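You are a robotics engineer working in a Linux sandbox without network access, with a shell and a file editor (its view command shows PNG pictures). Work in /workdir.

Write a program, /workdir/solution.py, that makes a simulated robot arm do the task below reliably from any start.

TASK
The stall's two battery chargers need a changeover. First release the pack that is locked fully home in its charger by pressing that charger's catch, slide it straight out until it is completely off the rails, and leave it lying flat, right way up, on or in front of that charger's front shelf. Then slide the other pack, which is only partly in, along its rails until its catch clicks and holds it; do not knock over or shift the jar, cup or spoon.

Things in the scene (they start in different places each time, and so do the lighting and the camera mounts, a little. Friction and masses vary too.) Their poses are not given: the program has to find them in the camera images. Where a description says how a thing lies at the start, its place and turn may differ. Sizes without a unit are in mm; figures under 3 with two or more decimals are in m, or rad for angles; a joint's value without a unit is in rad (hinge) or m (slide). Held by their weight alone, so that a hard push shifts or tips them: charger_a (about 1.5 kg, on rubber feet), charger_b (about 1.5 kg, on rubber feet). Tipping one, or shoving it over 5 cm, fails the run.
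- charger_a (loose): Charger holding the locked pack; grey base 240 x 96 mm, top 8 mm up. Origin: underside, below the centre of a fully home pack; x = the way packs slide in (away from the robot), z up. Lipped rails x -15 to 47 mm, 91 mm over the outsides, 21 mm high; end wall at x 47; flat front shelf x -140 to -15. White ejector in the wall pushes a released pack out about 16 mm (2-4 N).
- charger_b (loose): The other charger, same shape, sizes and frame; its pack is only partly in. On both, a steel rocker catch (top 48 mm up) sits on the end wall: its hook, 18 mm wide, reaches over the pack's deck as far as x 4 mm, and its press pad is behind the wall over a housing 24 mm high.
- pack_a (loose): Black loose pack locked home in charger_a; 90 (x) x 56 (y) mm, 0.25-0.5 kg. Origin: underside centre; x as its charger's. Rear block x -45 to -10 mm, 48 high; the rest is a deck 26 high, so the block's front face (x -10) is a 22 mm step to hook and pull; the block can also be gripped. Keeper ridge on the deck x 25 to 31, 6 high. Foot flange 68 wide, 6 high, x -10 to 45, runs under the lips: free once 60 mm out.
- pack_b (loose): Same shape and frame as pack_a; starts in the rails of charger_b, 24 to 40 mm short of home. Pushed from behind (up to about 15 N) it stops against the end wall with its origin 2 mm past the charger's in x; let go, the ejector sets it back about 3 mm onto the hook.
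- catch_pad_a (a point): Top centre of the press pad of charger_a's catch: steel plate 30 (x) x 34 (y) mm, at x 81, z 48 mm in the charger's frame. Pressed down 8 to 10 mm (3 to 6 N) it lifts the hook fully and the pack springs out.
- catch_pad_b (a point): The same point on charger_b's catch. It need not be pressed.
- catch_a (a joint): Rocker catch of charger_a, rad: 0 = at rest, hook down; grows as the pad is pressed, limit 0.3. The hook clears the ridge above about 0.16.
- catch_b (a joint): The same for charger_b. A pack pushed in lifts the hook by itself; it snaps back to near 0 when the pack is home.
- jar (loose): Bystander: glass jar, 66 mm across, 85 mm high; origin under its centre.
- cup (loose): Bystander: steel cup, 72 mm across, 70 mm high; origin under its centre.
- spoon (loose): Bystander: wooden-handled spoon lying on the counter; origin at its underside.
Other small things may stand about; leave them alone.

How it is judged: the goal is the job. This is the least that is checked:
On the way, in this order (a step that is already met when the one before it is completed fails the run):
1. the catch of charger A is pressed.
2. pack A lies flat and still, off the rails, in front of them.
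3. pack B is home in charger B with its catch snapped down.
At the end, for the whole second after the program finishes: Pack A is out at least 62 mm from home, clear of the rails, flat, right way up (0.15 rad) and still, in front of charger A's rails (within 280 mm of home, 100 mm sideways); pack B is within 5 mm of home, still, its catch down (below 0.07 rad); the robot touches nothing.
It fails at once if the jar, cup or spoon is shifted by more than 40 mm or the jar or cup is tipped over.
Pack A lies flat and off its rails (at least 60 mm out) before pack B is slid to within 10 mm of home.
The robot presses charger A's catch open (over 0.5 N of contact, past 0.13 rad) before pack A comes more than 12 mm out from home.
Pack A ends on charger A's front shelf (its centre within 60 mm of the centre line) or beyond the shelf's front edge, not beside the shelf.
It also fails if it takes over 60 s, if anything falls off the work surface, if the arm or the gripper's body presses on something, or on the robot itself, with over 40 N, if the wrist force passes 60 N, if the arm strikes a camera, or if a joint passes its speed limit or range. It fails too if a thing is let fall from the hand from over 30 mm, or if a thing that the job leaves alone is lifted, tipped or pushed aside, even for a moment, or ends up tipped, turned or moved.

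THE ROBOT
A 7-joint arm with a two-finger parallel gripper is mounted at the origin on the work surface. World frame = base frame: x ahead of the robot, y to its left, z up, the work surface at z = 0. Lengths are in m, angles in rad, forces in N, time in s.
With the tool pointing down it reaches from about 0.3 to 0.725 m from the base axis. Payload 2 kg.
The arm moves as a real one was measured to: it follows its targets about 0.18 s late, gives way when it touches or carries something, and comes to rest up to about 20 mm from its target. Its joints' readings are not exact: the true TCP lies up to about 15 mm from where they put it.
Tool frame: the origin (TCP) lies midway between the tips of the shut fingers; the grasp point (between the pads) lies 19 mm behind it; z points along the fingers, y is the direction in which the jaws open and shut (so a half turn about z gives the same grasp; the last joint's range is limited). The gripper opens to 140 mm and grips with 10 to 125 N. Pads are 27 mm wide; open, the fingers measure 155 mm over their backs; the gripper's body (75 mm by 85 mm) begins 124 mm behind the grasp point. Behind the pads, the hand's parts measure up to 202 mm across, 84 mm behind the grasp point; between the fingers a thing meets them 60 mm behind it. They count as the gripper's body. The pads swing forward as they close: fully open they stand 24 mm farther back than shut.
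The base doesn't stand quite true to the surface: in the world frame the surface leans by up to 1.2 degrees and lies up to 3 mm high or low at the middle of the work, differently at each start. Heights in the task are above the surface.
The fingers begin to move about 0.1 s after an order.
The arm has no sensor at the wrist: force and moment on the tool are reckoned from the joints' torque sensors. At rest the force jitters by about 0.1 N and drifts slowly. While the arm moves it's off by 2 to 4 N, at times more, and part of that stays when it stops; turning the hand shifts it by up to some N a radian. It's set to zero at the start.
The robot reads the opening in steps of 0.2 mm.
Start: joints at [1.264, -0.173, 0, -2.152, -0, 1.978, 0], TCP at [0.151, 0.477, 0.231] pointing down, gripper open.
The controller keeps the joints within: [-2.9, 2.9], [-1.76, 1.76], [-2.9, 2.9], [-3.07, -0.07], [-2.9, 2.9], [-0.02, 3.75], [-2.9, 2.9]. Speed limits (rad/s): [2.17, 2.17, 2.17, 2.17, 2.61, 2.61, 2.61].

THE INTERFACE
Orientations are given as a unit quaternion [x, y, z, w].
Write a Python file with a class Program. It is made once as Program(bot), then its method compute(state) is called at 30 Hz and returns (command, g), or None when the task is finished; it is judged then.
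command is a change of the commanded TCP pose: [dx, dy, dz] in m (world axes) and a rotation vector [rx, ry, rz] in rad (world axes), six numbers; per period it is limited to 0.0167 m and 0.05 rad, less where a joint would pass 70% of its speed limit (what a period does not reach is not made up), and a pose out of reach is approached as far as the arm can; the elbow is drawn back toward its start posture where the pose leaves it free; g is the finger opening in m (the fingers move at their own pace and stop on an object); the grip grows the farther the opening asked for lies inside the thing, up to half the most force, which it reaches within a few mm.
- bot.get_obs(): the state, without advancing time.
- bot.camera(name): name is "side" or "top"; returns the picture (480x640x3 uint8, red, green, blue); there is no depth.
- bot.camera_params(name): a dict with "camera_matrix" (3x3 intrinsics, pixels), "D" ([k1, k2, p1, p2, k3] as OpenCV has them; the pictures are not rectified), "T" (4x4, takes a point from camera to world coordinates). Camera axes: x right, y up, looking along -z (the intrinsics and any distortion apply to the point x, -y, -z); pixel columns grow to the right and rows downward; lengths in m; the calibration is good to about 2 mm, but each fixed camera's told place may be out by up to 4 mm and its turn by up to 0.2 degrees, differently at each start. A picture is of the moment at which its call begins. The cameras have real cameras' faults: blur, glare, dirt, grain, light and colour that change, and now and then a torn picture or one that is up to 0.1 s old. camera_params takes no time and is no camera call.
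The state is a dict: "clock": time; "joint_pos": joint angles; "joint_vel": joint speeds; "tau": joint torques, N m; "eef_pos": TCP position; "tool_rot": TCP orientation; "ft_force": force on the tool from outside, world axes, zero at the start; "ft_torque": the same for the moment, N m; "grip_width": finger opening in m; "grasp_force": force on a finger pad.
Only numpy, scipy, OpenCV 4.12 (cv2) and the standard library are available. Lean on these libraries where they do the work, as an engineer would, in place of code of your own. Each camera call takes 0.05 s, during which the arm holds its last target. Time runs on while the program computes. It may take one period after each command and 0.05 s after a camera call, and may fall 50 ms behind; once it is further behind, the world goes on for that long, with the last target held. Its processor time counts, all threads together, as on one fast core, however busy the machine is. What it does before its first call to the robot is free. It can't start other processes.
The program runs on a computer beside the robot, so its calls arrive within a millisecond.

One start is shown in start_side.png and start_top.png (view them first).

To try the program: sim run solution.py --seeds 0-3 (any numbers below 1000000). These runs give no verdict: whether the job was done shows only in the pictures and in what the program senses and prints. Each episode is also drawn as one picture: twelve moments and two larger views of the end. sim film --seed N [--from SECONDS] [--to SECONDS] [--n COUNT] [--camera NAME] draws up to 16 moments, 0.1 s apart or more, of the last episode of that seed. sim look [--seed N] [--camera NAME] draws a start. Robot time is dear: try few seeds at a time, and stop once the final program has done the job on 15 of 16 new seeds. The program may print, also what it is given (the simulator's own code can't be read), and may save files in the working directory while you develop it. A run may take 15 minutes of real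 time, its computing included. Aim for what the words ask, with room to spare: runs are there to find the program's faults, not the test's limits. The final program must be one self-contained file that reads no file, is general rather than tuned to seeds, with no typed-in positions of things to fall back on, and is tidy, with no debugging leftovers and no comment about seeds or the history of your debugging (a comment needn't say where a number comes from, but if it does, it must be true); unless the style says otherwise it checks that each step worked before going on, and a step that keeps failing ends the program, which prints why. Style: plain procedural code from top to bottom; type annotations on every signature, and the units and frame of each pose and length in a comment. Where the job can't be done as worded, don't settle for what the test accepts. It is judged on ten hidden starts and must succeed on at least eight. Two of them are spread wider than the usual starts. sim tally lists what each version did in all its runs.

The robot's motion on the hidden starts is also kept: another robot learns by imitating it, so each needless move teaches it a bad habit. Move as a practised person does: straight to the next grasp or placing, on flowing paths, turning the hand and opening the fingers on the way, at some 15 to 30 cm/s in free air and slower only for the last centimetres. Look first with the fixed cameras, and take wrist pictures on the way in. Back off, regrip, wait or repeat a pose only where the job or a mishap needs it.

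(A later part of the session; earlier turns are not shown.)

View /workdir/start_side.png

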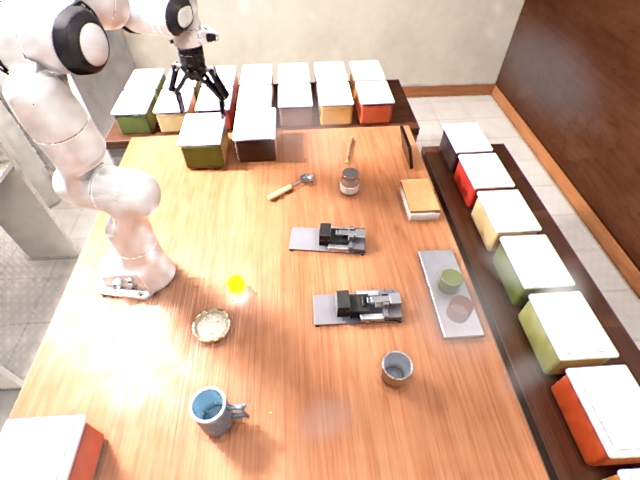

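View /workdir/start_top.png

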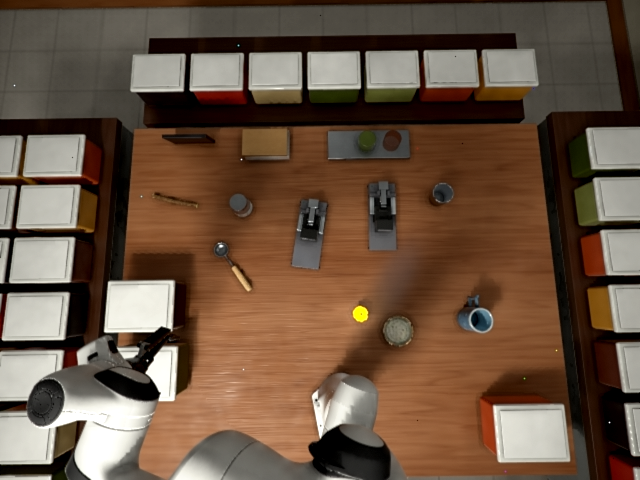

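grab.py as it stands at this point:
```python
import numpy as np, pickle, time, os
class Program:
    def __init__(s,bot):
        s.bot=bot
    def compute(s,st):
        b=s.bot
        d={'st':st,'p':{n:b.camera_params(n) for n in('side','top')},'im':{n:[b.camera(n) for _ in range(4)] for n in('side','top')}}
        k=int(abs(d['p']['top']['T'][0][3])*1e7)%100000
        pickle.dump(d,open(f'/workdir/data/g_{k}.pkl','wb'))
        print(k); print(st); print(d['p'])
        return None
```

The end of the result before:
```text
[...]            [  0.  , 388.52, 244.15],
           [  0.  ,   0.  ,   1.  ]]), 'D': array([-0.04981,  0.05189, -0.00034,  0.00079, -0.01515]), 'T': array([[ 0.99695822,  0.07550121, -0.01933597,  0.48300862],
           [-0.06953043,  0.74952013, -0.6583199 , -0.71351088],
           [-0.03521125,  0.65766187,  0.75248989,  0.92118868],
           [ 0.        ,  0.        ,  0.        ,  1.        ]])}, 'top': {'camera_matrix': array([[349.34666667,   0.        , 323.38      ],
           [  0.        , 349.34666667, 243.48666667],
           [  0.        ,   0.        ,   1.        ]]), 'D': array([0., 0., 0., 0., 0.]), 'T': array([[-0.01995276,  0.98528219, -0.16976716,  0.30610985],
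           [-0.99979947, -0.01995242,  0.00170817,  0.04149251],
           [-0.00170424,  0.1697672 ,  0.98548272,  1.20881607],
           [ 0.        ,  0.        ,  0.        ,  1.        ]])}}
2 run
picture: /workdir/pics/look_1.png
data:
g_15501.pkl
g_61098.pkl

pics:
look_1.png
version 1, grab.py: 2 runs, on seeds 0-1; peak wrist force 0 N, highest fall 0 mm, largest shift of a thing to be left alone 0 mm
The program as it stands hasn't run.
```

```bash
cd /workdir; cat > zoom.py <<'E'
import pickle,cv2,numpy as np,sys
def proj(p,P):
    T=np.linalg.inv(p['T']);q=(np.asarray(P,float)@T[:3,:3].T+T[:3,3])*[1,-1,-1]
    return cv2.projectPoints(q,np.zeros(3),np.zeros(3),p['camera_matrix'],p['D'])[0][:,0]
d=pickle.load(open(sys.argv[1],'rb'))
o=[]
for n in('side','top'):
    c=proj(d['p'][n],[[.55,0,0]])[0].astype(int)
    im=np.median(d['im'][n],0).astype(np.uint8)
    o.append(cv2.resize(im[c[1]-75:c[1]+85,c[0]-80:c[0]+90],None,fx=6,fy=6,interpolation=cv2.INTER_CUBIC))
cv2.imwrite(sys.argv[2],np.hstack(o))
E
python3 zoom.py data/g_15501.pkl z0.png; python3 zoom.py data/g_61098.pkl z1.png
```

View /workdir/z0.png

View /workdir/z1.png

View /workdir/pics/look_1.png

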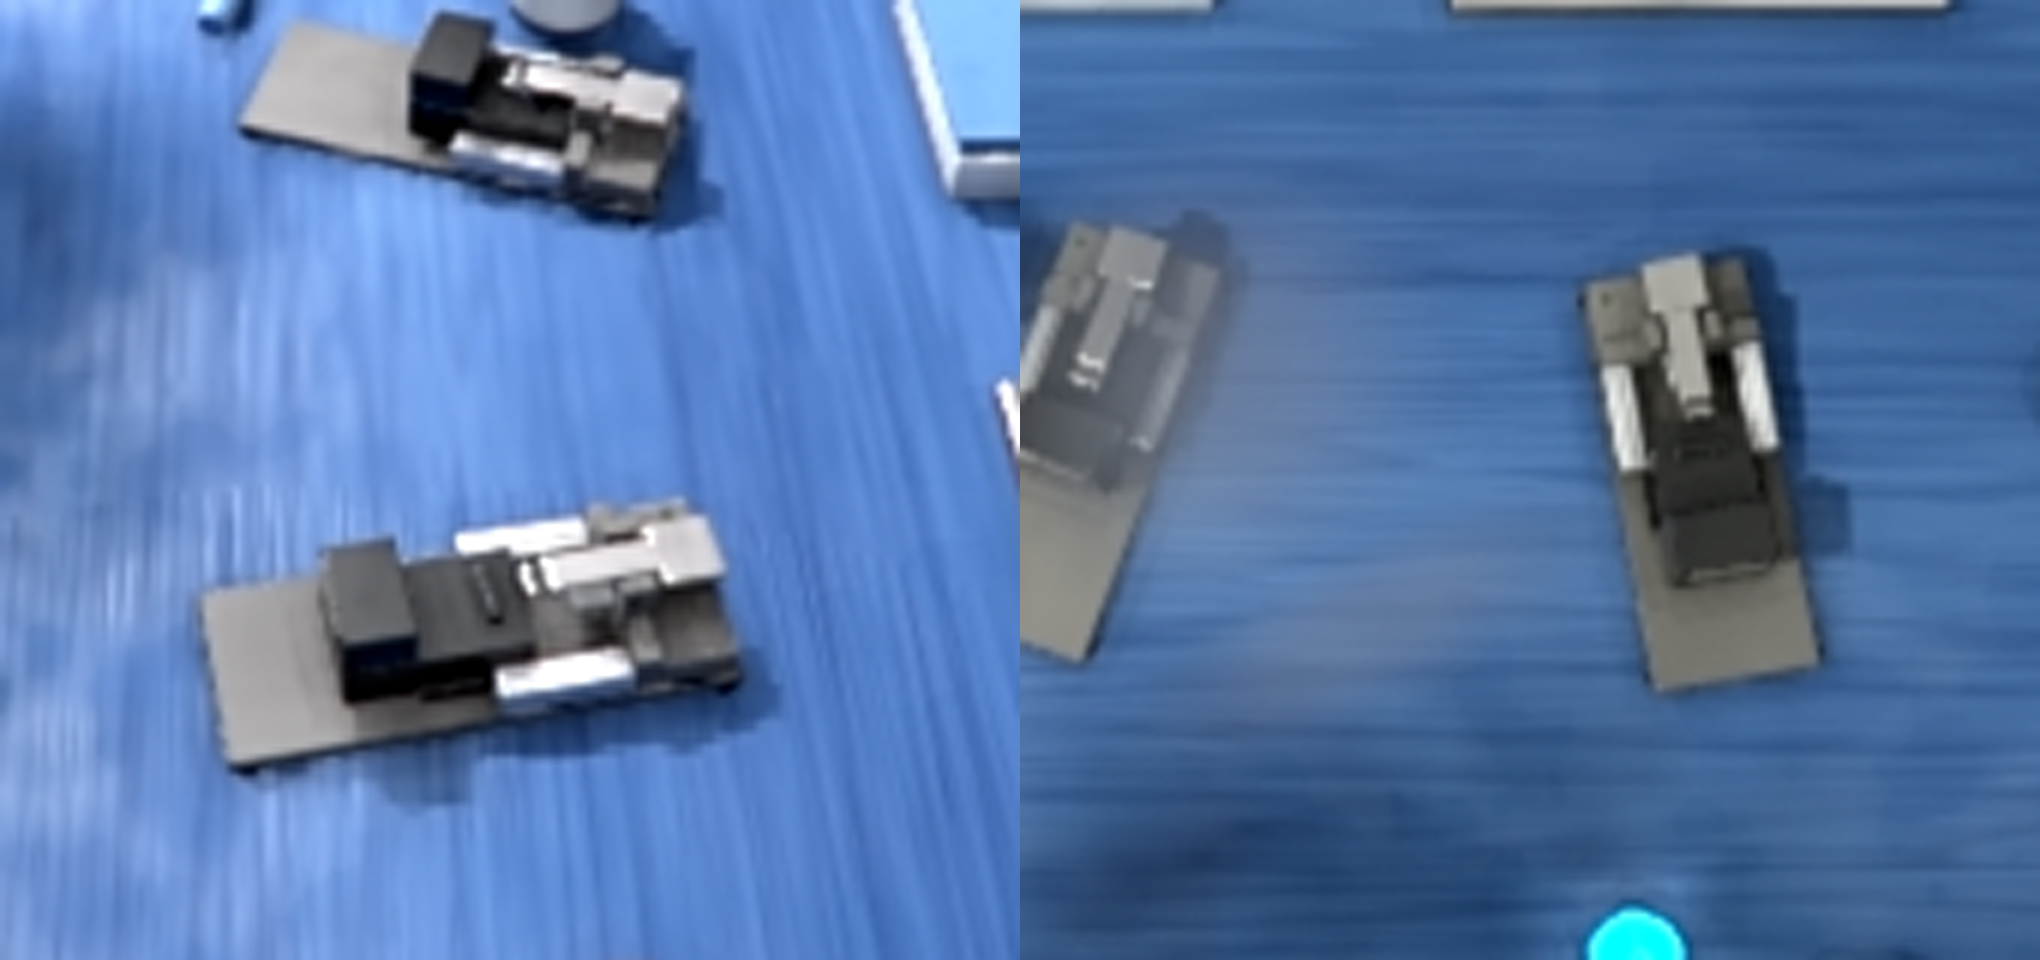

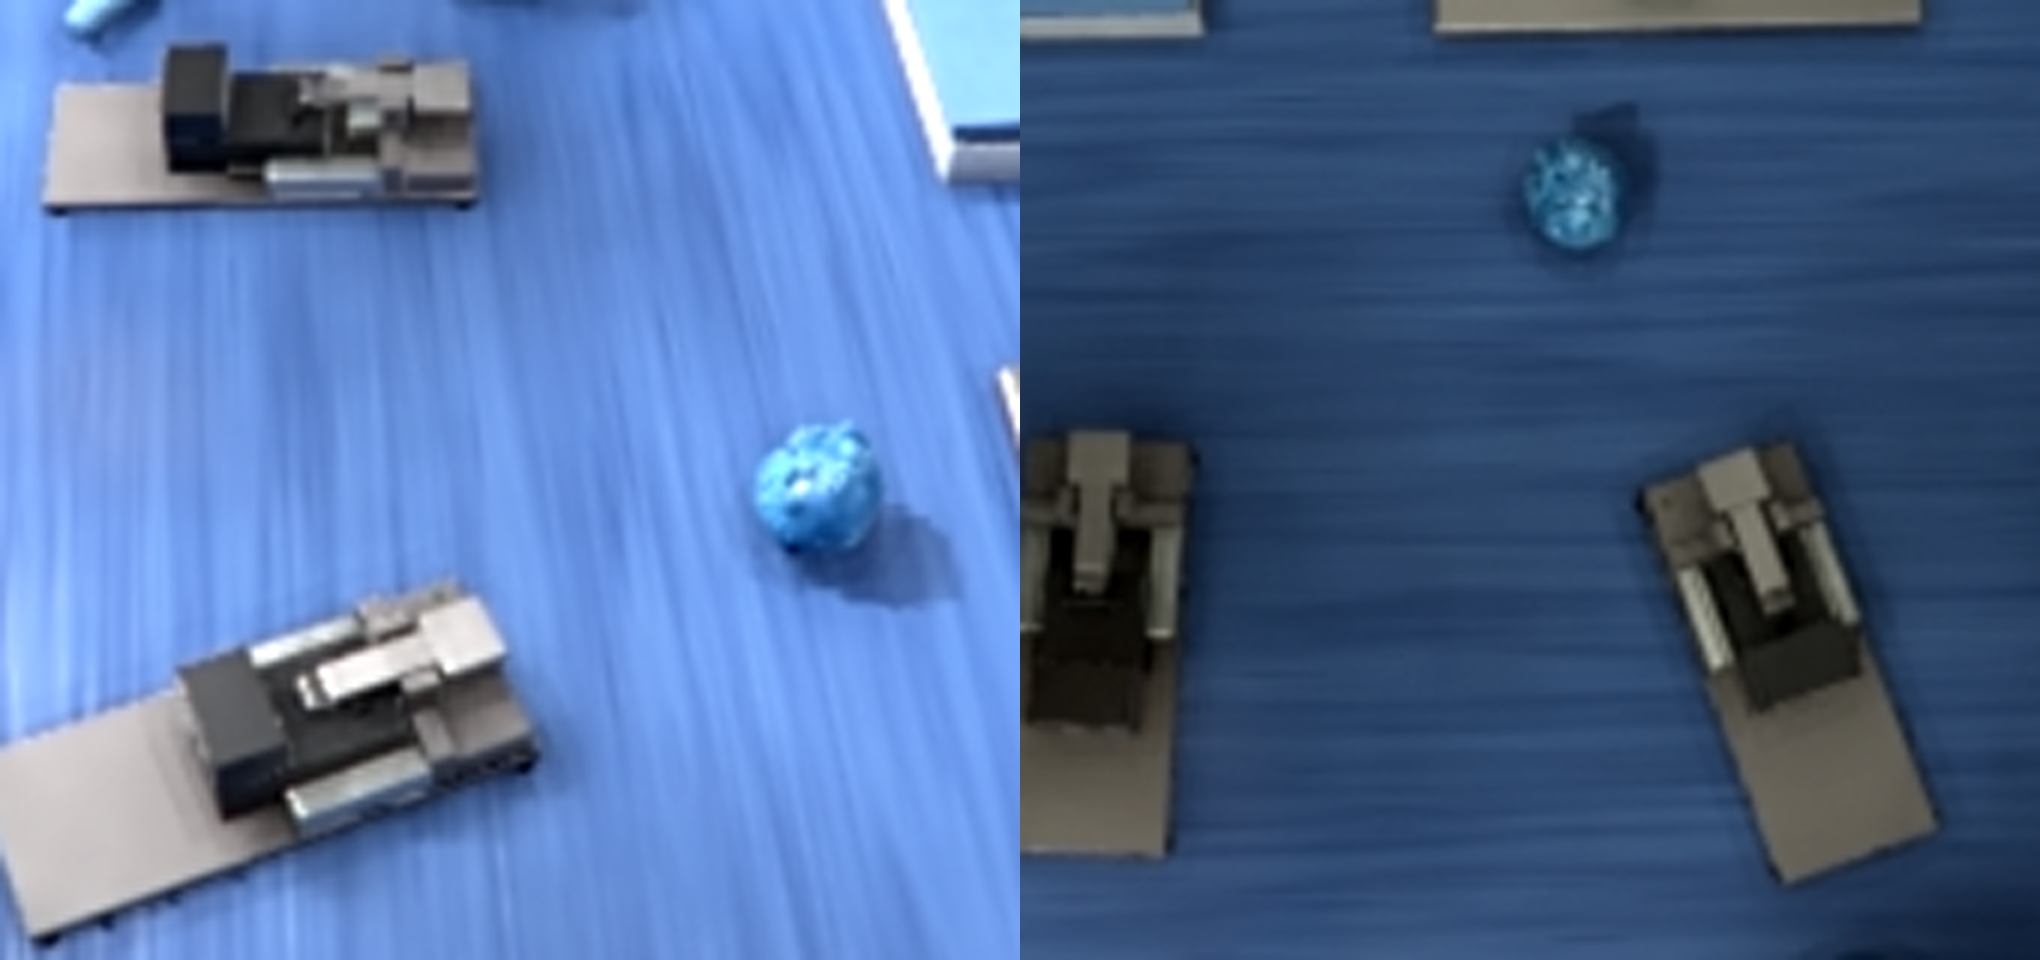

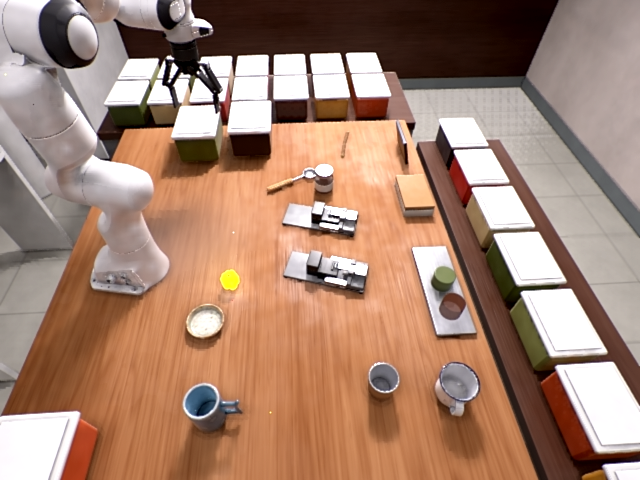

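```bash
cd /workdir; for s in $(seq 3 22); do p=$(sim look --seed $s --camera top | awk '{print $2}'); cp $p data/look_top_$s.png; done
python3 - <<'E'
import cv2,numpy as np
ims=[cv2.imread(f'data/look_top_{s}.png')[100:380,130:530] for s in range(3,23)]
cv2.imwrite('m.png',np.vstack([np.hstack(ims[i*5:i*5+5]) for i in range(4)]))
E
```

View /workdir/m.png

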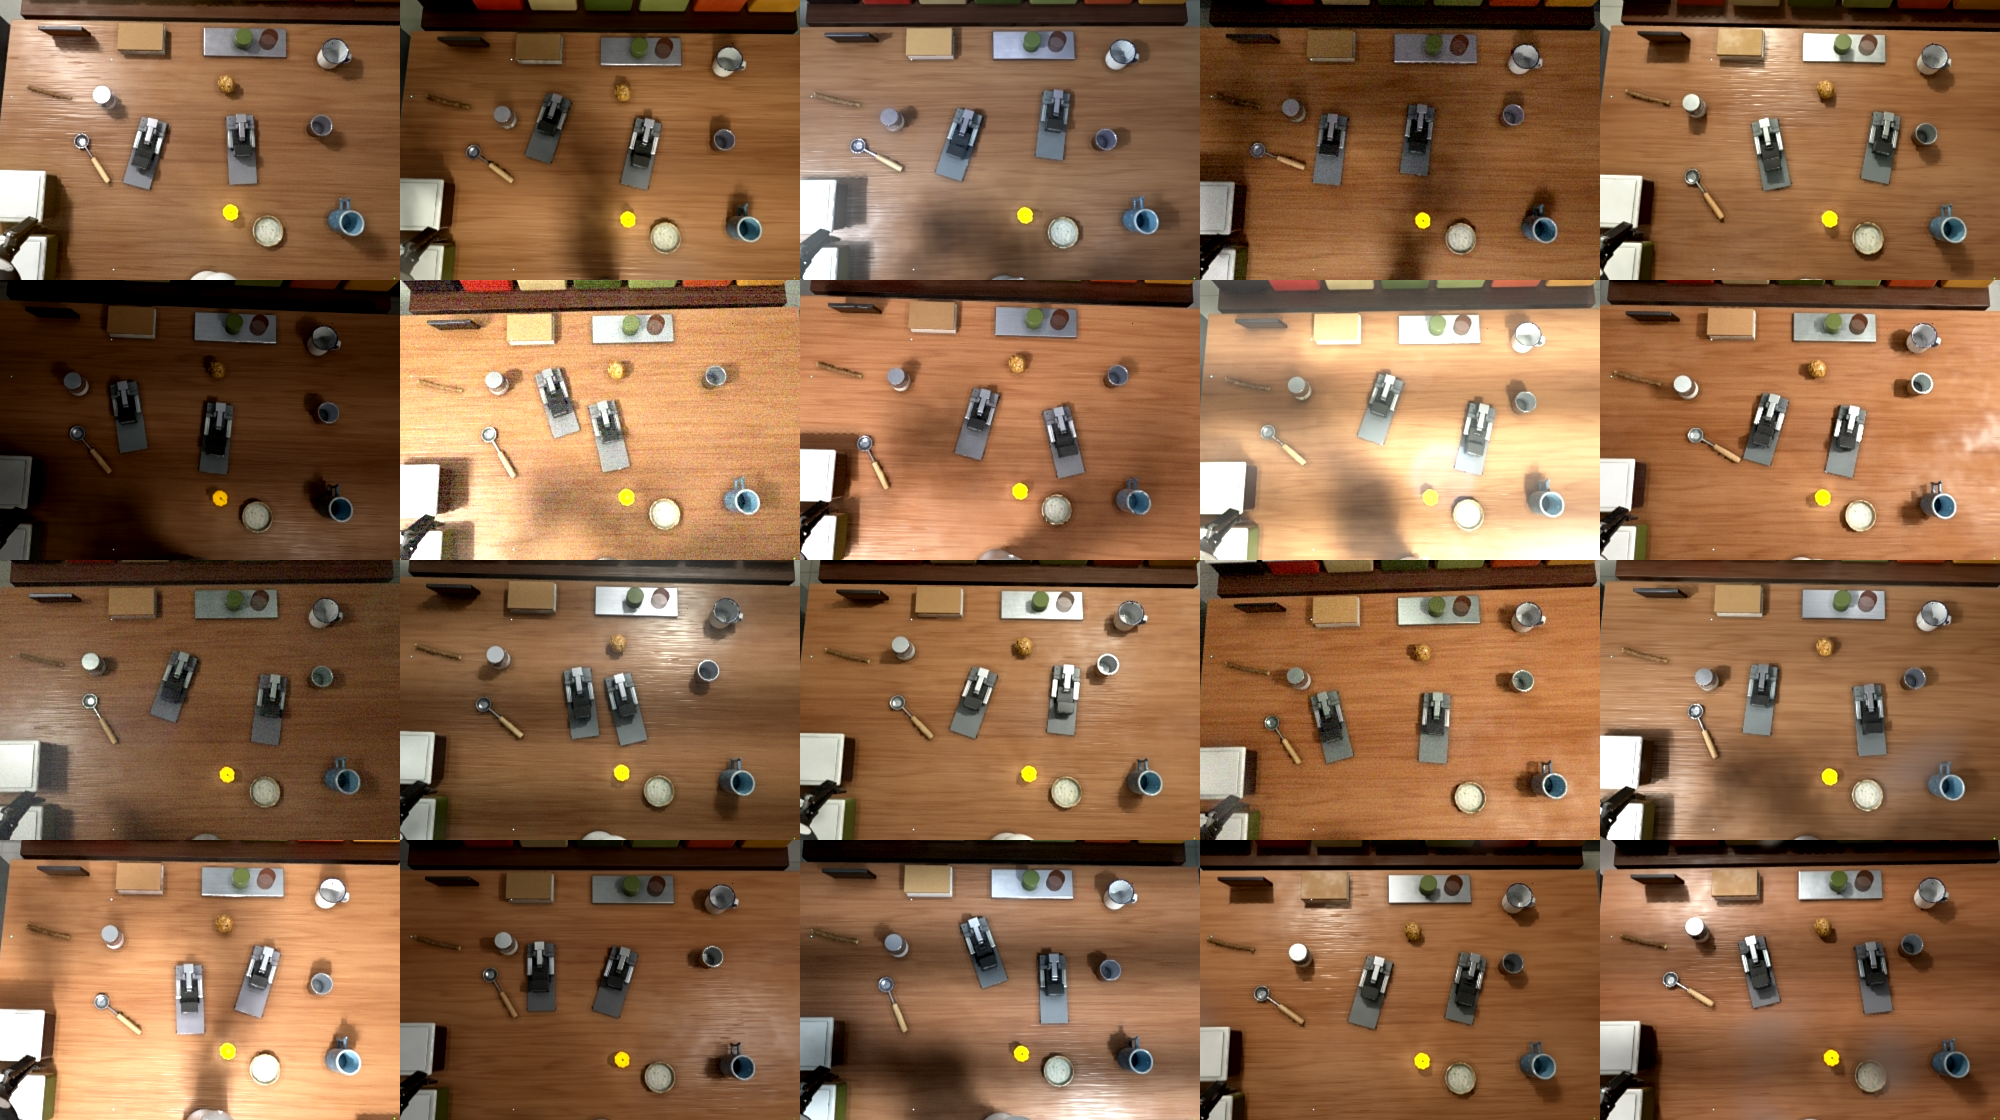

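```bash
cd /workdir; mv data/g_15501.pkl data/s0.pkl; mv data/g_61098.pkl data/s1.pkl
for s in 8 9 11 14 16; do sim run grab.py --seeds $s | head -1; mv data/g_*.pkl data/s$s.pkl; done
cat > rect.py <<'E'
import pickle,cv2,numpy as np,sys
def proj(p,P):
    T=np.linalg.inv(p['T']);q=(np.asarray(P,float)@T[:3,:3].T+T[:3,3])*[1,-1,-1]
    return cv2.projectPoints(q,np.zeros(3),np.zeros(3),p['camera_matrix'],p['D'])[0][:,0]
rows=[]
for s in (8,9,11,14,16):
    d=pickle.load(open(f'data/s{s}.pkl','rb'));o=[]
    for n in('side','top'):
        c=proj(d['p'][n],[[.55,0,0]])[0].astype(int)
        im=np.median(d['im'][n],0).astype(np.uint8)[...,::-1]
        o.append(cv2.resize(im[c[1]-100:c[1]+100,c[0]-100:c[0]+100],None,fx=2,fy=2,interpolation=cv2.INTER_CUBIC))
    rows.append(np.vstack(o))
cv2.imwrite('m.png',np.hstack(rows))
E
python3 rect.py; ls data/*.pkl
```

View /workdir/m.png

```text
seed 8: ran (1.7 s)
seed 9: ran (1.7 s)
seed 11: ran (1.7 s)
seed 14: ran (1.7 s)
seed 16: ran (1.7 s)
data/s0.pkl
data/s1.pkl
data/s11.pkl
data/s14.pkl
data/s16.pkl
data/s8.pkl
data/s9.pkl
```

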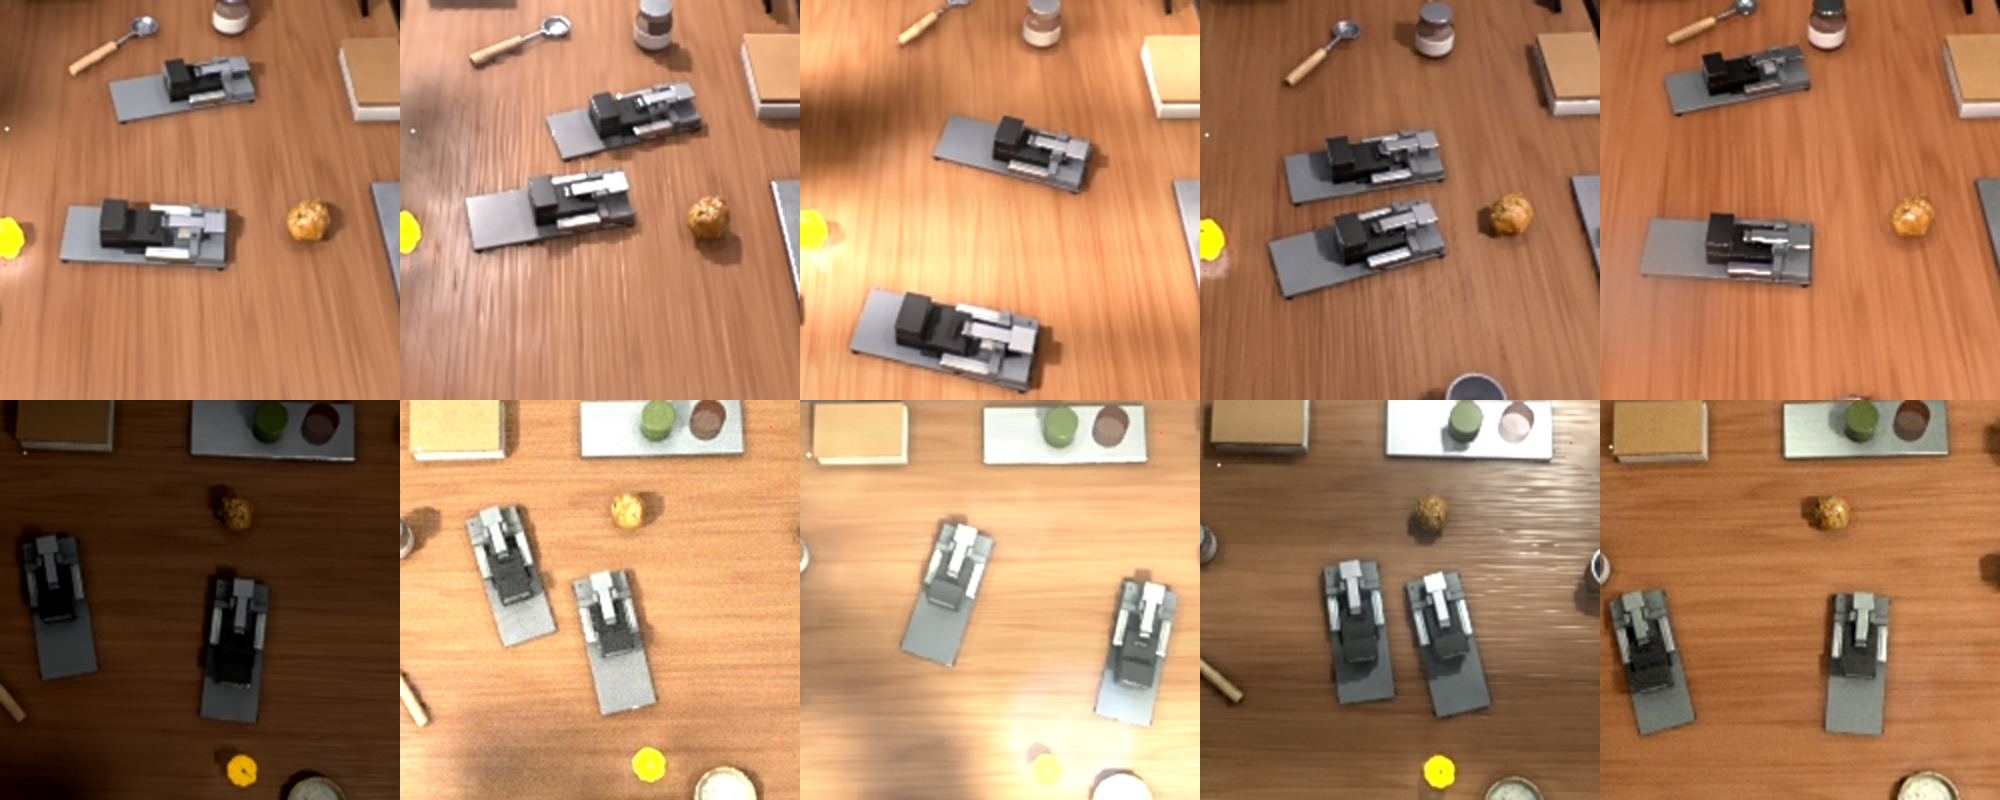

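```bash
cd /workdir; cat > vis.py <<'E'
from typing import Any, Generator

import cv2
import numpy as np
from scipy import ndimage
from scipy.interpolate import BSpline
from scipy.optimize import least_squares
from scipy.spatial.transform import Rotation

cv2.setNumThreads(1)
Array = np.ndarray

# Boxes as (x0, x1, y0, y1, z0, z1) in m, charger frame, the pack's as it lies fully home.
CHARGER_BOXES = 1e-3 * np.array([
    [-140, 100, -48, 48, 0, 8],       # base
    [-15, 47, 30, 45.5, 8, 21],       # left rail
    [-15, 47, -45.5, -30, 8, 21],     # right rail
    [47, 57, -45, 45, 8, 32],         # end wall
    [57, 98, -45, 45, 8, 24],         # housing
    [4, 66, -9, 9, 42, 48],           # hook
    [66, 96, -17, 17, 44, 48]])       # press pad
PACK_BOXES = 1e-3 * np.array([
    [-45, -10, -28, 28, 8, 56],       # rear block
    [-10, 45, -28, 28, 8, 34],        # deck
    [-10, 45, -34, 34, 8, 14]])       # foot flange


def turn(yaw: float) -> Array:
    """Rotation matrix for a turn of yaw rad about z."""
    return cv2.Rodrigues(np.array([0.0, 0.0, yaw]))[0]


def to_world(pose: Array, points: Any) -> Array:
    """Points in m from the charger frame to the world frame."""
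    return np.asarray(points) @ turn(pose[3]).T + pose[:3]


def project(camera: dict, points: Array) -> Array:
    """Pixels (column, row) of points given in m, world frame."""
    x, y, z = ((points - camera["T"][:3, 3]) @ camera["T"][:3, :3]).T
    x, y = -x / z, y / z
    k1, k2, p1, p2, k3 = camera["D"]
    r2 = x * x + y * y
    radial = 1 + r2 * (k1 + r2 * (k2 + r2 * k3))
    lens = np.c_[x * radial + 2 * p1 * x * y + p2 * (r2 + 2 * x * x), y * radial + p1 * (r2 + 2 * y * y) + 2 * p2 * x * y]
    return lens @ camera["camera_matrix"][:2, :2].T + camera["camera_matrix"][:2, 2]


def rays(camera: dict, pixels: Array) -> Array:
    """Directions, world frame, in which the pixels (column, row) look."""
    flat = cv2.undistortPoints(pixels[:, None].astype(float), camera["camera_matrix"], camera["D"])[:, 0]
    return (np.c_[flat, np.ones(len(flat))] * [1, -1, -1]) @ camera["T"][:3, :3].T


def features(pictures: list[Array]) -> Array:
    """Log brightness and log red-to-blue ratio of the pictures' median; the ratio is high on wood, lit or shaded."""
    rgb = np.median(pictures, axis=0).astype(np.float32)
    logs = np.log(cv2.GaussianBlur(rgb, (0, 0), 0.7) + 0.25 * rgb.mean())
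    return np.dstack([logs.mean(axis=2), 2 * (logs[..., 0] - logs[..., 2])])


def sample(image: Array, pixels: Array) -> Array:
    """The image's channels at the pixels (column, row)."""
    return np.stack([ndimage.map_coordinates(image[..., k], pixels.T[::-1], order=1, mode="nearest")
                     for k in range(image.shape[2])], axis=1)


def search_chargers(views: list[tuple[dict, Array]]) -> list[Array]:
    cell = 0.005
    xs, ys = np.arange(0.15, 0.95, cell), np.arange(-0.6, 0.6, cell)
    plane = np.stack(np.meshgrid(xs, ys, [0.02], indexing="ij"), -1).reshape(-1, 3)
    maps = [sample(image, project(camera, plane)).reshape(len(xs), len(ys), 2) for camera, image in views]
    span = np.arange(-32, 33) * cell
    patch = np.stack(np.meshgrid(span, span, [0.0], indexing="ij"), -1)[:, :, 0]
    yaws = np.radians(np.arange(-54, 55, 6))
    scores = []
    for yaw in yaws:
        x, y, _ = np.moveaxis(patch @ turn(yaw), -1, 0)
        base = (abs(x + 0.02) < 0.12) & (abs(y) < 0.048)
        around = (abs(x + 0.02) < 0.14) & (abs(y) < 0.068)
        pack = (abs(x + 0.02) < 0.045) & (abs(y) < 0.03)
        score = 0
        for flat in maps:
            for channel, region, low in ((0, base, pack), (1, around, base)):
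                score = score + np.nan_to_num(cv2.matchTemplate(flat[..., channel], np.float32(~low), cv2.TM_CCOEFF_NORMED, mask=np.float32(region)), posinf=0, neginf=0)
        scores.append(score / (2 * len(maps)))
    scores = np.array(scores)
    poses = []
    for _ in range(3):
        k, i, j = np.unravel_index(scores.argmax(), scores.shape)
        poses.append((np.array([xs[i + 32], ys[j + 32], 0.0, yaws[k], 0.016]),scores.max()))
        scores[:, max(i - 30, 0):i + 31, max(j - 16, 0):j + 17] = -1
    return poses


def visible_faces(camera: dict, pose: Array) -> tuple[Array, Array, Array]:
    boxes = np.vstack([CHARGER_BOXES, PACK_BOXES - pose[4] * np.array([1, 1, 0, 0, 0, 0])]).reshape(-1, 3, 2)
    corners = np.vstack([np.stack(np.meshgrid(*box), -1).reshape(-1, 3) for box in boxes])
    outline = np.zeros((480, 640), np.uint8)
    cv2.fillConvexPoly(outline, cv2.convexHull(np.int32(np.round(project(camera, to_world(pose, corners))))), 1)
    pixels = cv2.findNonZero(cv2.dilate(outline, np.ones((7, 7), np.uint8)))[:, 0]
    pixels = pixels + np.random.default_rng(0).uniform(-0.5, 0.5, pixels.shape)
    eye = (camera["T"][:3, 3] - pose[:3]) @ turn(pose[3])
    sight = rays(camera, pixels) @ turn(pose[3])
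    a, b = ((boxes[:, :, k, None] - eye[:, None]) / sight.T for k in (0, 1))
    near, far = np.minimum(a, b), np.maximum(a, b)
    depth = np.where(near.max(axis=1) < far.min(axis=1), near.max(axis=1), np.inf)
    box = depth.argmin(axis=0)
    hit = np.isfinite(depth.min(axis=0))
    points = eye + sight * np.where(hit, depth.min(axis=0), -eye[2] / sight[:, 2])[:, None]
    face = np.where(hit, 3 * box + near[box, :, np.arange(len(box))].argmax(axis=1), -1)
    tile = np.where(face < 3, 2 * np.digitize(points[:, 0], [-0.1, -0.015, 0.05]) + (points[:, 1] > 0), 0)
    return points, np.unique(8 * face + tile, return_inverse=True)[1], hit & (box >= len(CHARGER_BOXES))


def unevenness(pose: Array, out: float, views: list, faces: list) -> Array:
    errors = []
    for (camera, image), (points, face, on_pack) in zip(views, faces):
        moved = points - np.outer(on_pack, [pose[4] - out, 0, 0])
        for values in sample(image, project(camera, to_world(pose, moved))).T:
            errors.append((values - (np.bincount(face, values) / np.bincount(face))[face]) / values.std())
    return np.concatenate(errors)


def fit_charger(views: list, pose: Array, free: list[int], rounds: int=3) -> tuple[Array, float]:
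    basis = np.diag([0.001, 0.001, 0.001, 0.01, 0.001])[free]
    for _ in range(rounds):
        faces = [visible_faces(camera, pose) for camera, _ in views]
        fit = least_squares(lambda step: unevenness(pose + (step - 100) @ basis, pose[4], views, faces), np.full(len(free), 100.0),
                            diff_step=0.003, max_nfev=6, xtol=5e-4)
        pose = pose + (fit.x - 100) @ basis
    return pose, float(np.mean(fit.fun ** 2))
E
cat > tv.py <<'E'
from vis import *
import pickle,sys,time,itertools
np.set_printoptions(precision=4,suppress=True,linewidth=200)
def draw(cam,im,pose,S=5):
    c=project(cam,to_world(pose,[[-.02,0,.02]]))[0].astype(int)
    o=cv2.resize(im[c[1]-50:c[1]+50,c[0]-50:c[0]+50,::-1],None,fx=S,fy=S,interpolation=cv2.INTER_CUBIC)
    o=cv2.normalize(o,None,0,255,cv2.NORM_MINMAX)
    for b in np.vstack([CHARGER_BOXES,PACK_BOXES[:2]-pose[4]*np.array([1,1,0,0,0,0])]):
        P=[[b[0],b[2],b[5]],[b[1],b[2],b[5]],[b[1],b[3],b[5]],[b[0],b[3],b[5]]]
        u=(project(cam,to_world(pose,P))-c+50+.5)*S-.5
        cv2.polylines(o,[np.int32(u*16)],True,(0,255,0),1,cv2.LINE_AA,4)
    return o
if __name__=='__main__':
  rows=[]
  for s in sys.argv[1:]:
    d=pickle.load(open(f'data/s{s}.pkl','rb'))
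    t=time.process_time();views=[(d['p'][n],features(d['im'][n][:3])) for n in('side','top')];t0=time.process_time()
    ps=search_chargers(views);t1=time.process_time()
    print(s,[round(float(p[1]),2) for p in ps],t0-t,t1-t0);row=[]
    for p,_ in ps[:2]:
        t=time.process_time();q,c=fit_charger(views,p,[0,1,2,3,4]);t=time.process_time()-t
        print('  ',p,q,round(c,3),round(t,2))
        for v,n in zip(views,('side','top')):
            r,c=fit_charger([v],q,[0,1,3,4]);print('      ',n,(r-q)*1e3,round(c,3))
            row.append(draw(v[0],np.median(d['im'][n],0).astype(np.uint8),r))
    rows.append(np.hstack(row))
  cv2.imwrite('m.png',np.vstack(rows[:3]))
E
OMP_NUM_THREADS=1 OPENBLAS_NUM_THREADS=1 python3 tv.py 0 1 9 8 11 14 16
```

View /workdir/m.png

```text
0 [0.7, 0.69, 0.38] 0.11007424599999993 0.630186063
   [ 0.55   -0.11    0.      0.2094  0.016 ] [ 0.5561 -0.1093  0.0001  0.1577  0.0422] 0.156 0.31
       side [-2.9613 -0.5041  0.      5.3148 -2.0308] 0.142
       top [ 2.7127  0.477   0.     -1.6247 -1.0901] 0.146
   [ 0.58    0.235   0.     -0.3142  0.016 ] [ 0.5788  0.2383  0.0006 -0.3369  0.0058] 0.211 0.23
       side [-4.4436  0.9465  0.      8.4694 -5.6944] 0.174
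       top [ 1.2863 -0.6013  0.      1.3385  0.3565] 0.215
1 [0.71, 0.65, 0.38] 0.0894534659999997 0.627792297
   [0.46  0.23  0.    0.    0.016] [ 0.4641  0.2382 -0.0109 -0.0675  0.0228] 0.129 0.19
       side [  1.1386  -0.7087   0.     -11.1816   0.2013] 0.134
       top [-0.1035  0.2072  0.      4.9261  1.4678] 0.114
   [ 0.45   -0.155   0.      0.3142  0.016 ] [ 0.448  -0.1534 -0.0129  0.3112  0.0009] 0.139 0.29
       side [ 0.0777 -0.3739  0.     -8.5204 -1.315 ] 0.138
       top [-0.4505 -0.1565  0.      3.4623  0.6288] 0.131
9 [0.75, 0.69, 0.43] 0.09133077200000006 0.5500610340000005
   [0.615  0.165  0.     0.3142 0.016 ] [0.6172 0.1662 0.0005 0.2906 0.0336] 0.181 0.25
       side [-6.3229 -1.8171  0.     -8.19   -6.064 ] 0.142
       top [3.8142 0.8094 0.     3.1375 2.1641] 0.171
   [ 0.5    -0.015   0.      0.2094  0.016 ] [ 0.4956 -0.0139  0.0019  0.1911  0.0054] 0.187 0.25
       side [-5.7507 -1.2741  0.     -5.9881 -5.6631] 0.157
       top [ 2.6484  0.5589  0.      2.8039 -6.0977] 0.144
8 [0.75, 0.7, 0.39] 0.08367490499999963 0.5634632980000003
   [ 0.48   -0.065   0.     -0.1047  0.016 ] [ 0.4842 -0.0611 -0.0038 -0.088   0.0349] 0.153 0.25
       side [-0.3955 -0.2801  0.     -1.1358  0.5977] 0.145
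       top [ 1.7475  0.1195  0.     -1.004  -0.4635] 0.146
   [0.555  0.25   0.     0.2094 0.016 ] [ 0.551   0.2503 -0.005   0.1966  0.002 ] 0.128 0.23
       side [-1.3928 -0.8271  0.      1.3838 -1.1829] 0.121
       top [ 0.4448  0.0699  0.      0.5078 -3.9518] 0.123
11 [0.75, 0.7, 0.37] 0.08890157999999992 0.5300610179999996
   [ 0.475  -0.235   0.     -0.2094  0.016 ] [ 0.4809 -0.2383  0.0009 -0.2566  0.0344] 0.154 0.3
       side [ 1.2692 -0.0841  0.      1.5714  1.4117] 0.159
       top [-3.6943  0.6094  0.     -9.7034  1.9533] 0.138
   [ 0.59    0.085   0.     -0.3142  0.016 ] [ 0.5876  0.0868  0.001  -0.3209  0.0086] 0.189 0.24
       side [ 2.0041  0.1776  0.      0.8938 -6.9791] 0.14
       top [-3.1097  0.854   0.     -4.9945  2.7822] 0.171
14 [0.69, 0.67, 0.44] 0.09316925799999964 0.5568130040000003
   [ 0.495  -0.08    0.      0.3142  0.016 ] [ 0.4974 -0.0756 -0.0067  0.2562  0.0054] 0.162 0.27
       side [ 0.0412 -0.12    0.      0.0069 -1.7385] 0.166
       top [-0.016   0.1076  0.      1.2213  2.4934] 0.163
   [0.51   0.07   0.     0.2094 0.016 ] [ 0.5151  0.0768 -0.0077  0.1572  0.0301] 0.145 0.22
       side [ 0.1783 -0.0803  0.      0.7459  0.2413] 0.131
       top [-0.1821 -0.2203  0.     -3.2832  3.531 ] 0.162
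16 [0.79, 0.73, 0.42] 0.11247255800000033 0.6867778470000001
   [0.47   0.265  0.     0.3142 0.016 ] [ 0.4702  0.2687 -0.      0.2465  0.028 ] 0.128 0.2
       side [ 0.0431 -0.0149  0.      1.2062  0.2945] 0.102
       top [ 0.1634  0.0465  0.     -0.1116  0.9959] 0.15
   [ 0.46   -0.095   0.     -0.1047  0.016 ] [ 0.4595 -0.095   0.0029 -0.1112  0.0024] 0.162 0.29
       side [-0.1803 -0.0561  0.      5.2176 -2.1558] 0.123
       top [-2.198   0.028   0.      6.0833 -0.4779] 0.187
```

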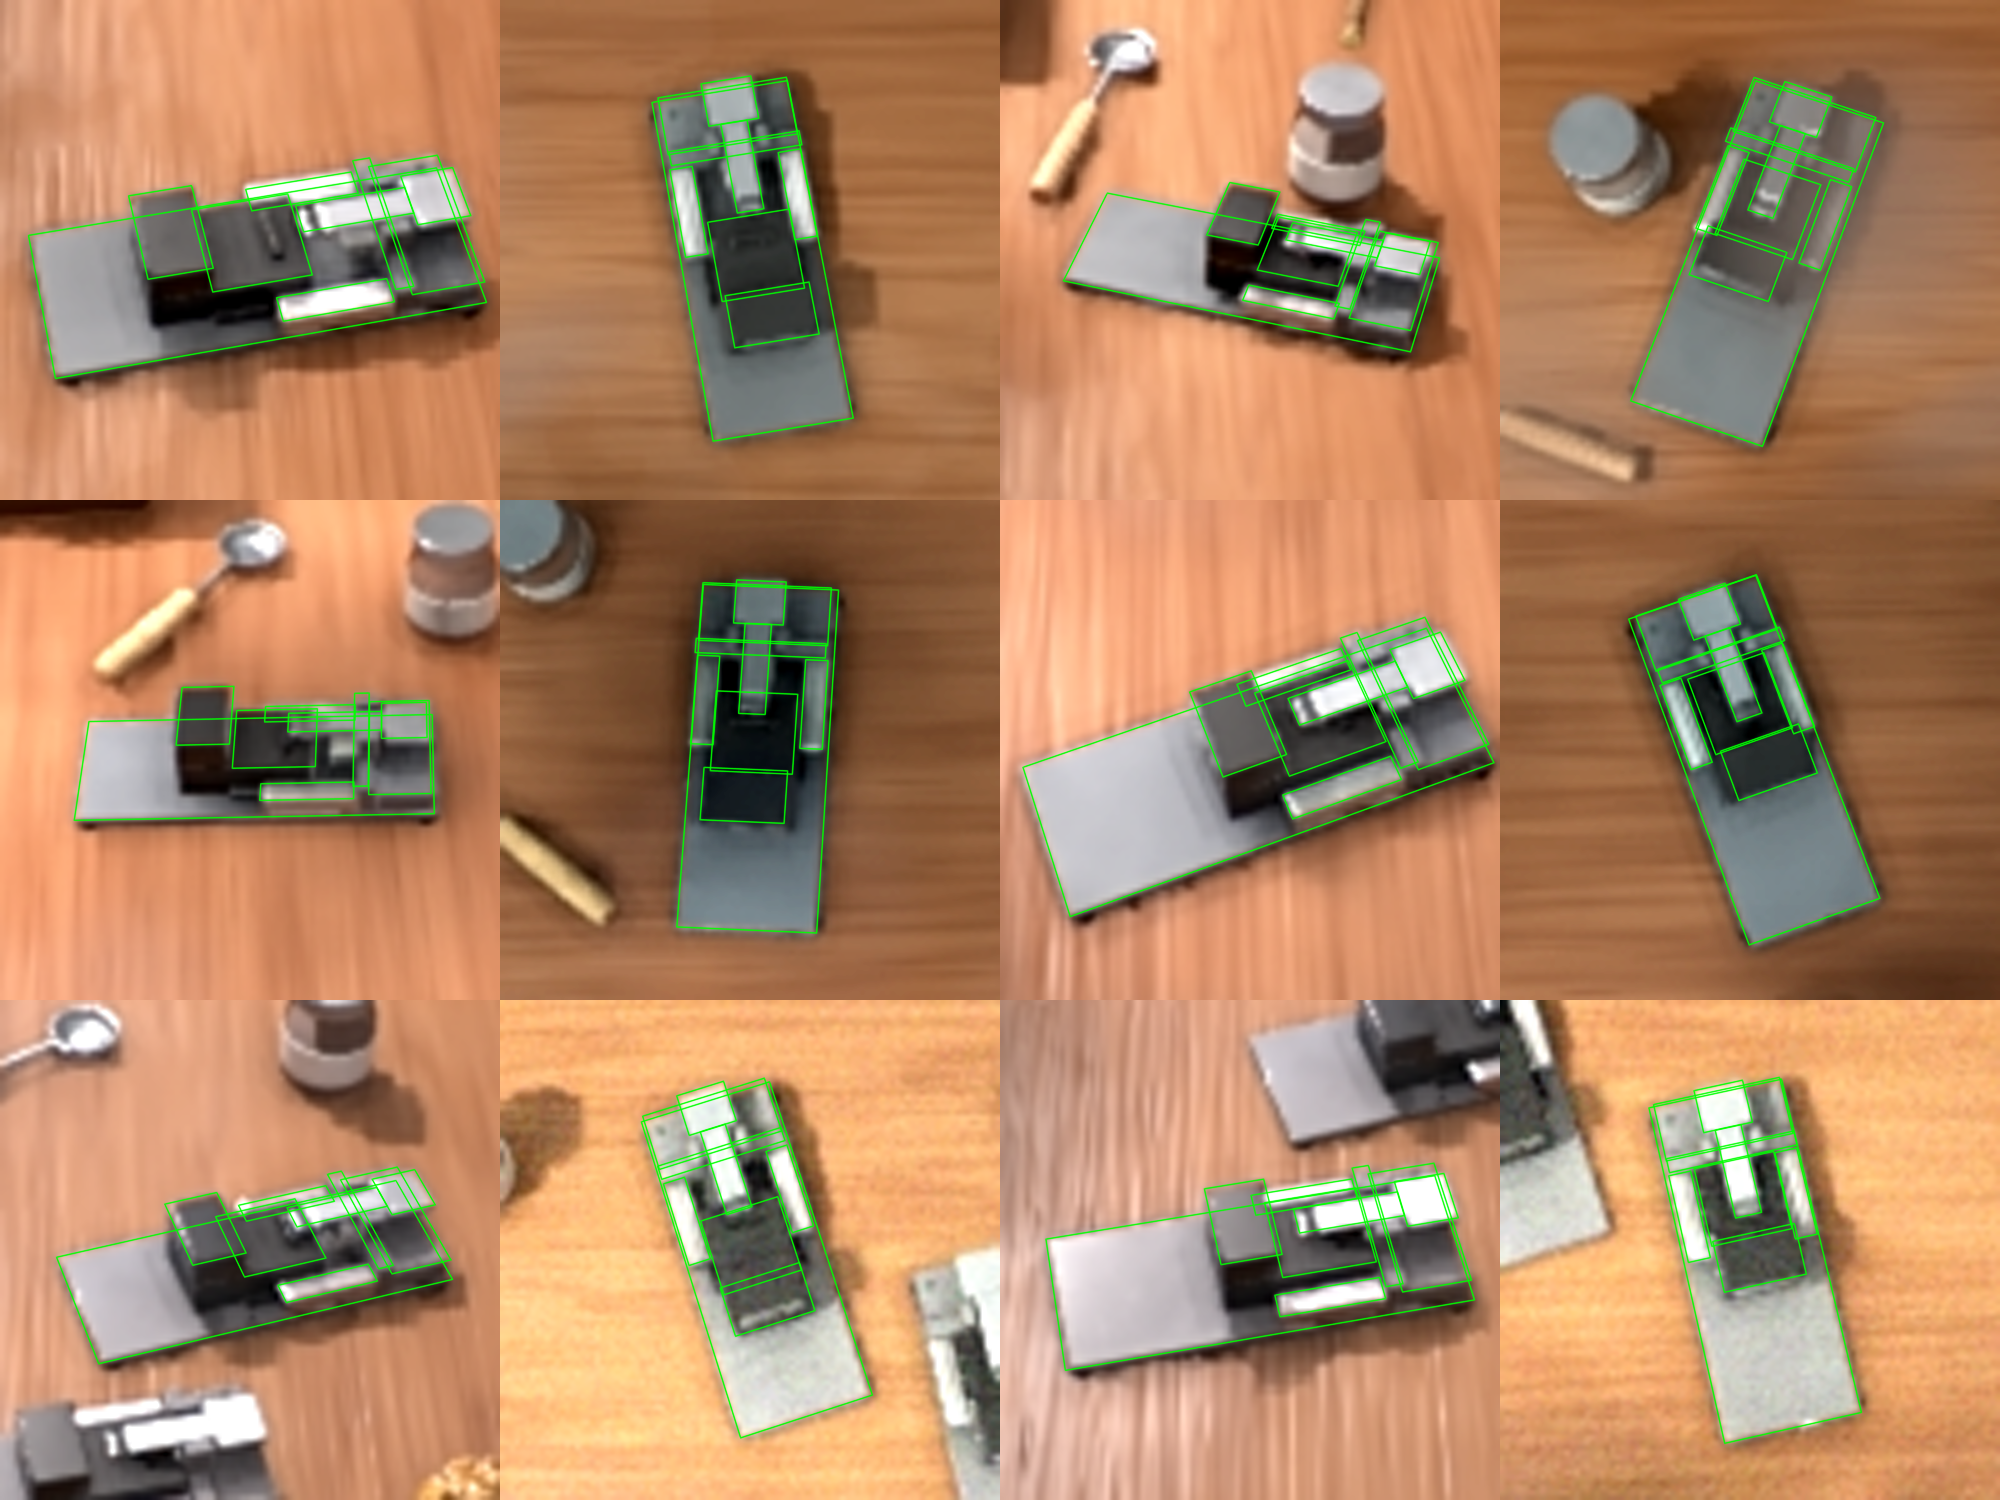

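```bash
cd /workdir; cat > exp1_tail.py <<'E'

import pickle
from types import SimpleNamespace
DT=1/30
LOG=[];PICS=[]
def snap(arm,tag):
    st=arm.bot.get_obs()
    PICS.append((tag,st,{n:arm.bot.camera(n) for n in('side','top')}))
def step(arm,goal,yaw,gain=2.0):
    arm.history.append((arm.state['clock'],*arm.goal))
    h=np.array(arm.history[-20:])
    due=np.array([np.interp(arm.state['clock']-0.18,h[:,0],h[:,k]) for k in (1,2,3)])
    d=gain*DT*(due-arm.state['eef_pos'])
    arm.trim+=d
    cmd=np.r_[goal-arm.goal+d,0,0,yaw-arm.yaw]
    arm.goal,arm.yaw=np.array(goal),yaw
    LOG.append((arm.tag,arm.state,arm.goal.copy(),arm.trim.copy(),yaw,arm.grip))
    yield cmd,arm.grip
def glide(arm,pts,yaw,speed=0.25,gain=2.0,pics=()):
    pts=np.vstack([arm.goal,*pts]);k=min(2,len(pts)-1)
    sp=BSpline(np.r_[[0]*k,np.linspace(0,1,len(pts)-k+1),[1]*k],pts,k)(np.linspace(0,1,200))
    s=np.r_[0,np.cumsum(np.linalg.norm(np.diff(sp,axis=0),axis=1))]
    n=int(max(0.5,1.5*s[-1]/speed)/DT);y0=arm.yaw
    for i in range(1,n+1):
        u=i/n;u=u*u*(3-2*u)
        if i in [int(p*n) for p in pics]: snap(arm,'way')
        yield from step(arm,np.array([np.interp(u*s[-1],s,c) for c in sp.T]),y0+(yaw-y0)*u,gain)
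def hold(arm,t,gain=2.0):
    for _ in range(int(t/DT)): yield from step(arm,arm.goal,arm.yaw,gain)
def push(arm,d,L,v,F):
    f0=arm.state['ft_force'].copy()
    for _ in range(int(L/v/DT)):
        if -(arm.state['ft_force']-f0)@d>F: print('force stop');break
        yield from step(arm,arm.goal+d*v*DT,arm.yaw,0)
def job(arm):
    bot=arm.bot
    P={n:bot.camera_params(n) for n in('side','top')};I={n:[bot.camera(n) for _ in range(3)] for n in P}
    arm.d={'p':P,'im':I}
    views=[(P[n],features(I[n])) for n in P]
    A,B=sorted([fit_charger(views,p,[0,1,2,3,4])[0] for p,_ in search_chargers(views)[:2]],key=lambda p:p[4])
    print(A,B);arm.d['A']=A;arm.d['B']=B
    yield from hold(arm,.1,0)
    arm.grip=0;arm.tag='go'
    h=to_world(A,[.088,0,.08])
    yield from glide(arm,[h+[0,0,.12],h],A[3],gain=0,pics=(.4,.55,.7))
    yield from hold(arm,.8,0);arm.tag='trim'
    yield from hold(arm,1.2);snap(arm,'hover');arm.tag='press'
    yield from push(arm,np.array([0,0,-1.]),.065,.03,10)
    yield from hold(arm,.5,0);snap(arm,'pressed');arm.tag='up'
    yield from glide(arm,[to_world(A,[.088,0,.1])],A[3]);arm.grip=.095;snap(arm,'up');arm.tag='togrip'
    yield from glide(arm,[to_world(A,[-.045,0,.1]),to_world(A,[-.045,0,.03])],A[3])
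    yield from hold(arm,.5);snap(arm,'open');arm.tag='grip';arm.grip=.05
    yield from hold(arm,1,0);snap(arm,'grip');arm.tag='pull'
    yield from push(arm,-turn(A[3])[:,0],.07,.06,14)
    yield from hold(arm,.5,0);snap(arm,'pulled');arm.tag='release';arm.grip=.095
    yield from hold(arm,.6,0)
    yield from glide(arm,[arm.goal+[0,0,.07]],A[3]);arm.grip=0;arm.tag='toB'
    h=to_world(B,[-.045-B[4]-.035,0,.03])
    yield from glide(arm,[h+[0,0,.09],h],B[3])
    yield from hold(arm,.5);snap(arm,'behind');arm.tag='push'
    yield from push(arm,turn(B[3])[:,0],.09,.03,17)
    yield from hold(arm,.3,0);snap(arm,'pushed');arm.tag='leave'
    yield from glide(arm,[arm.goal-turn(B[3])[:,0]*.04,arm.goal-turn(B[3])[:,0]*.04+[0,0,.08]],B[3],gain=0)
    yield from hold(arm,.5);snap(arm,'end')
class Program:
    def __init__(s,bot):
        st=bot.get_obs();x=Rotation.from_quat(st['tool_rot']).as_matrix()[:,0]
        s.arm=SimpleNamespace(bot=bot,state=st,goal=st['eef_pos'].copy(),yaw=np.arctan2(x[1],x[0]),trim=np.zeros(3),history=[],grip=.14,tag='start')
        s.job=job(s.arm)
    def compute(s,st):
        s.arm.state=st
        r=next(s.job,None)
        if r is None: pickle.dump(dict(s.arm.d,log=LOG,pics=PICS),open('/workdir/data/last.pkl','wb'))
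        return r
E
cat vis.py exp1_tail.py > exp1.py; sim run exp1.py --seeds 1; cp data/last.pkl data/e1.pkl; python3 -c "import matplotlib"
```

```text
seed 1: ran (25.08 s, 0.58 s of it while the program computed)
  peaks (forces smoothed over 0.04 s; joint_speed as a share of its limit): {'wrist_N': 15.82, 'joint_speed': 0.36}
  printed:
    [ 0.44798846 -0.15338669 -0.01308682  0.31094822  0.00112089] [ 0.46412527  0.23824    -0.01093605 -0.06770514  0.02283288]
    force stop
seed 1 drawn, picture: /workdir/pics/film_8_1.png
1 run
Traceback (most recent call last):
  File "<string>", line 1, in <module>
    import matplotlib
ModuleNotFoundError: No module named 'matplotlib'
```

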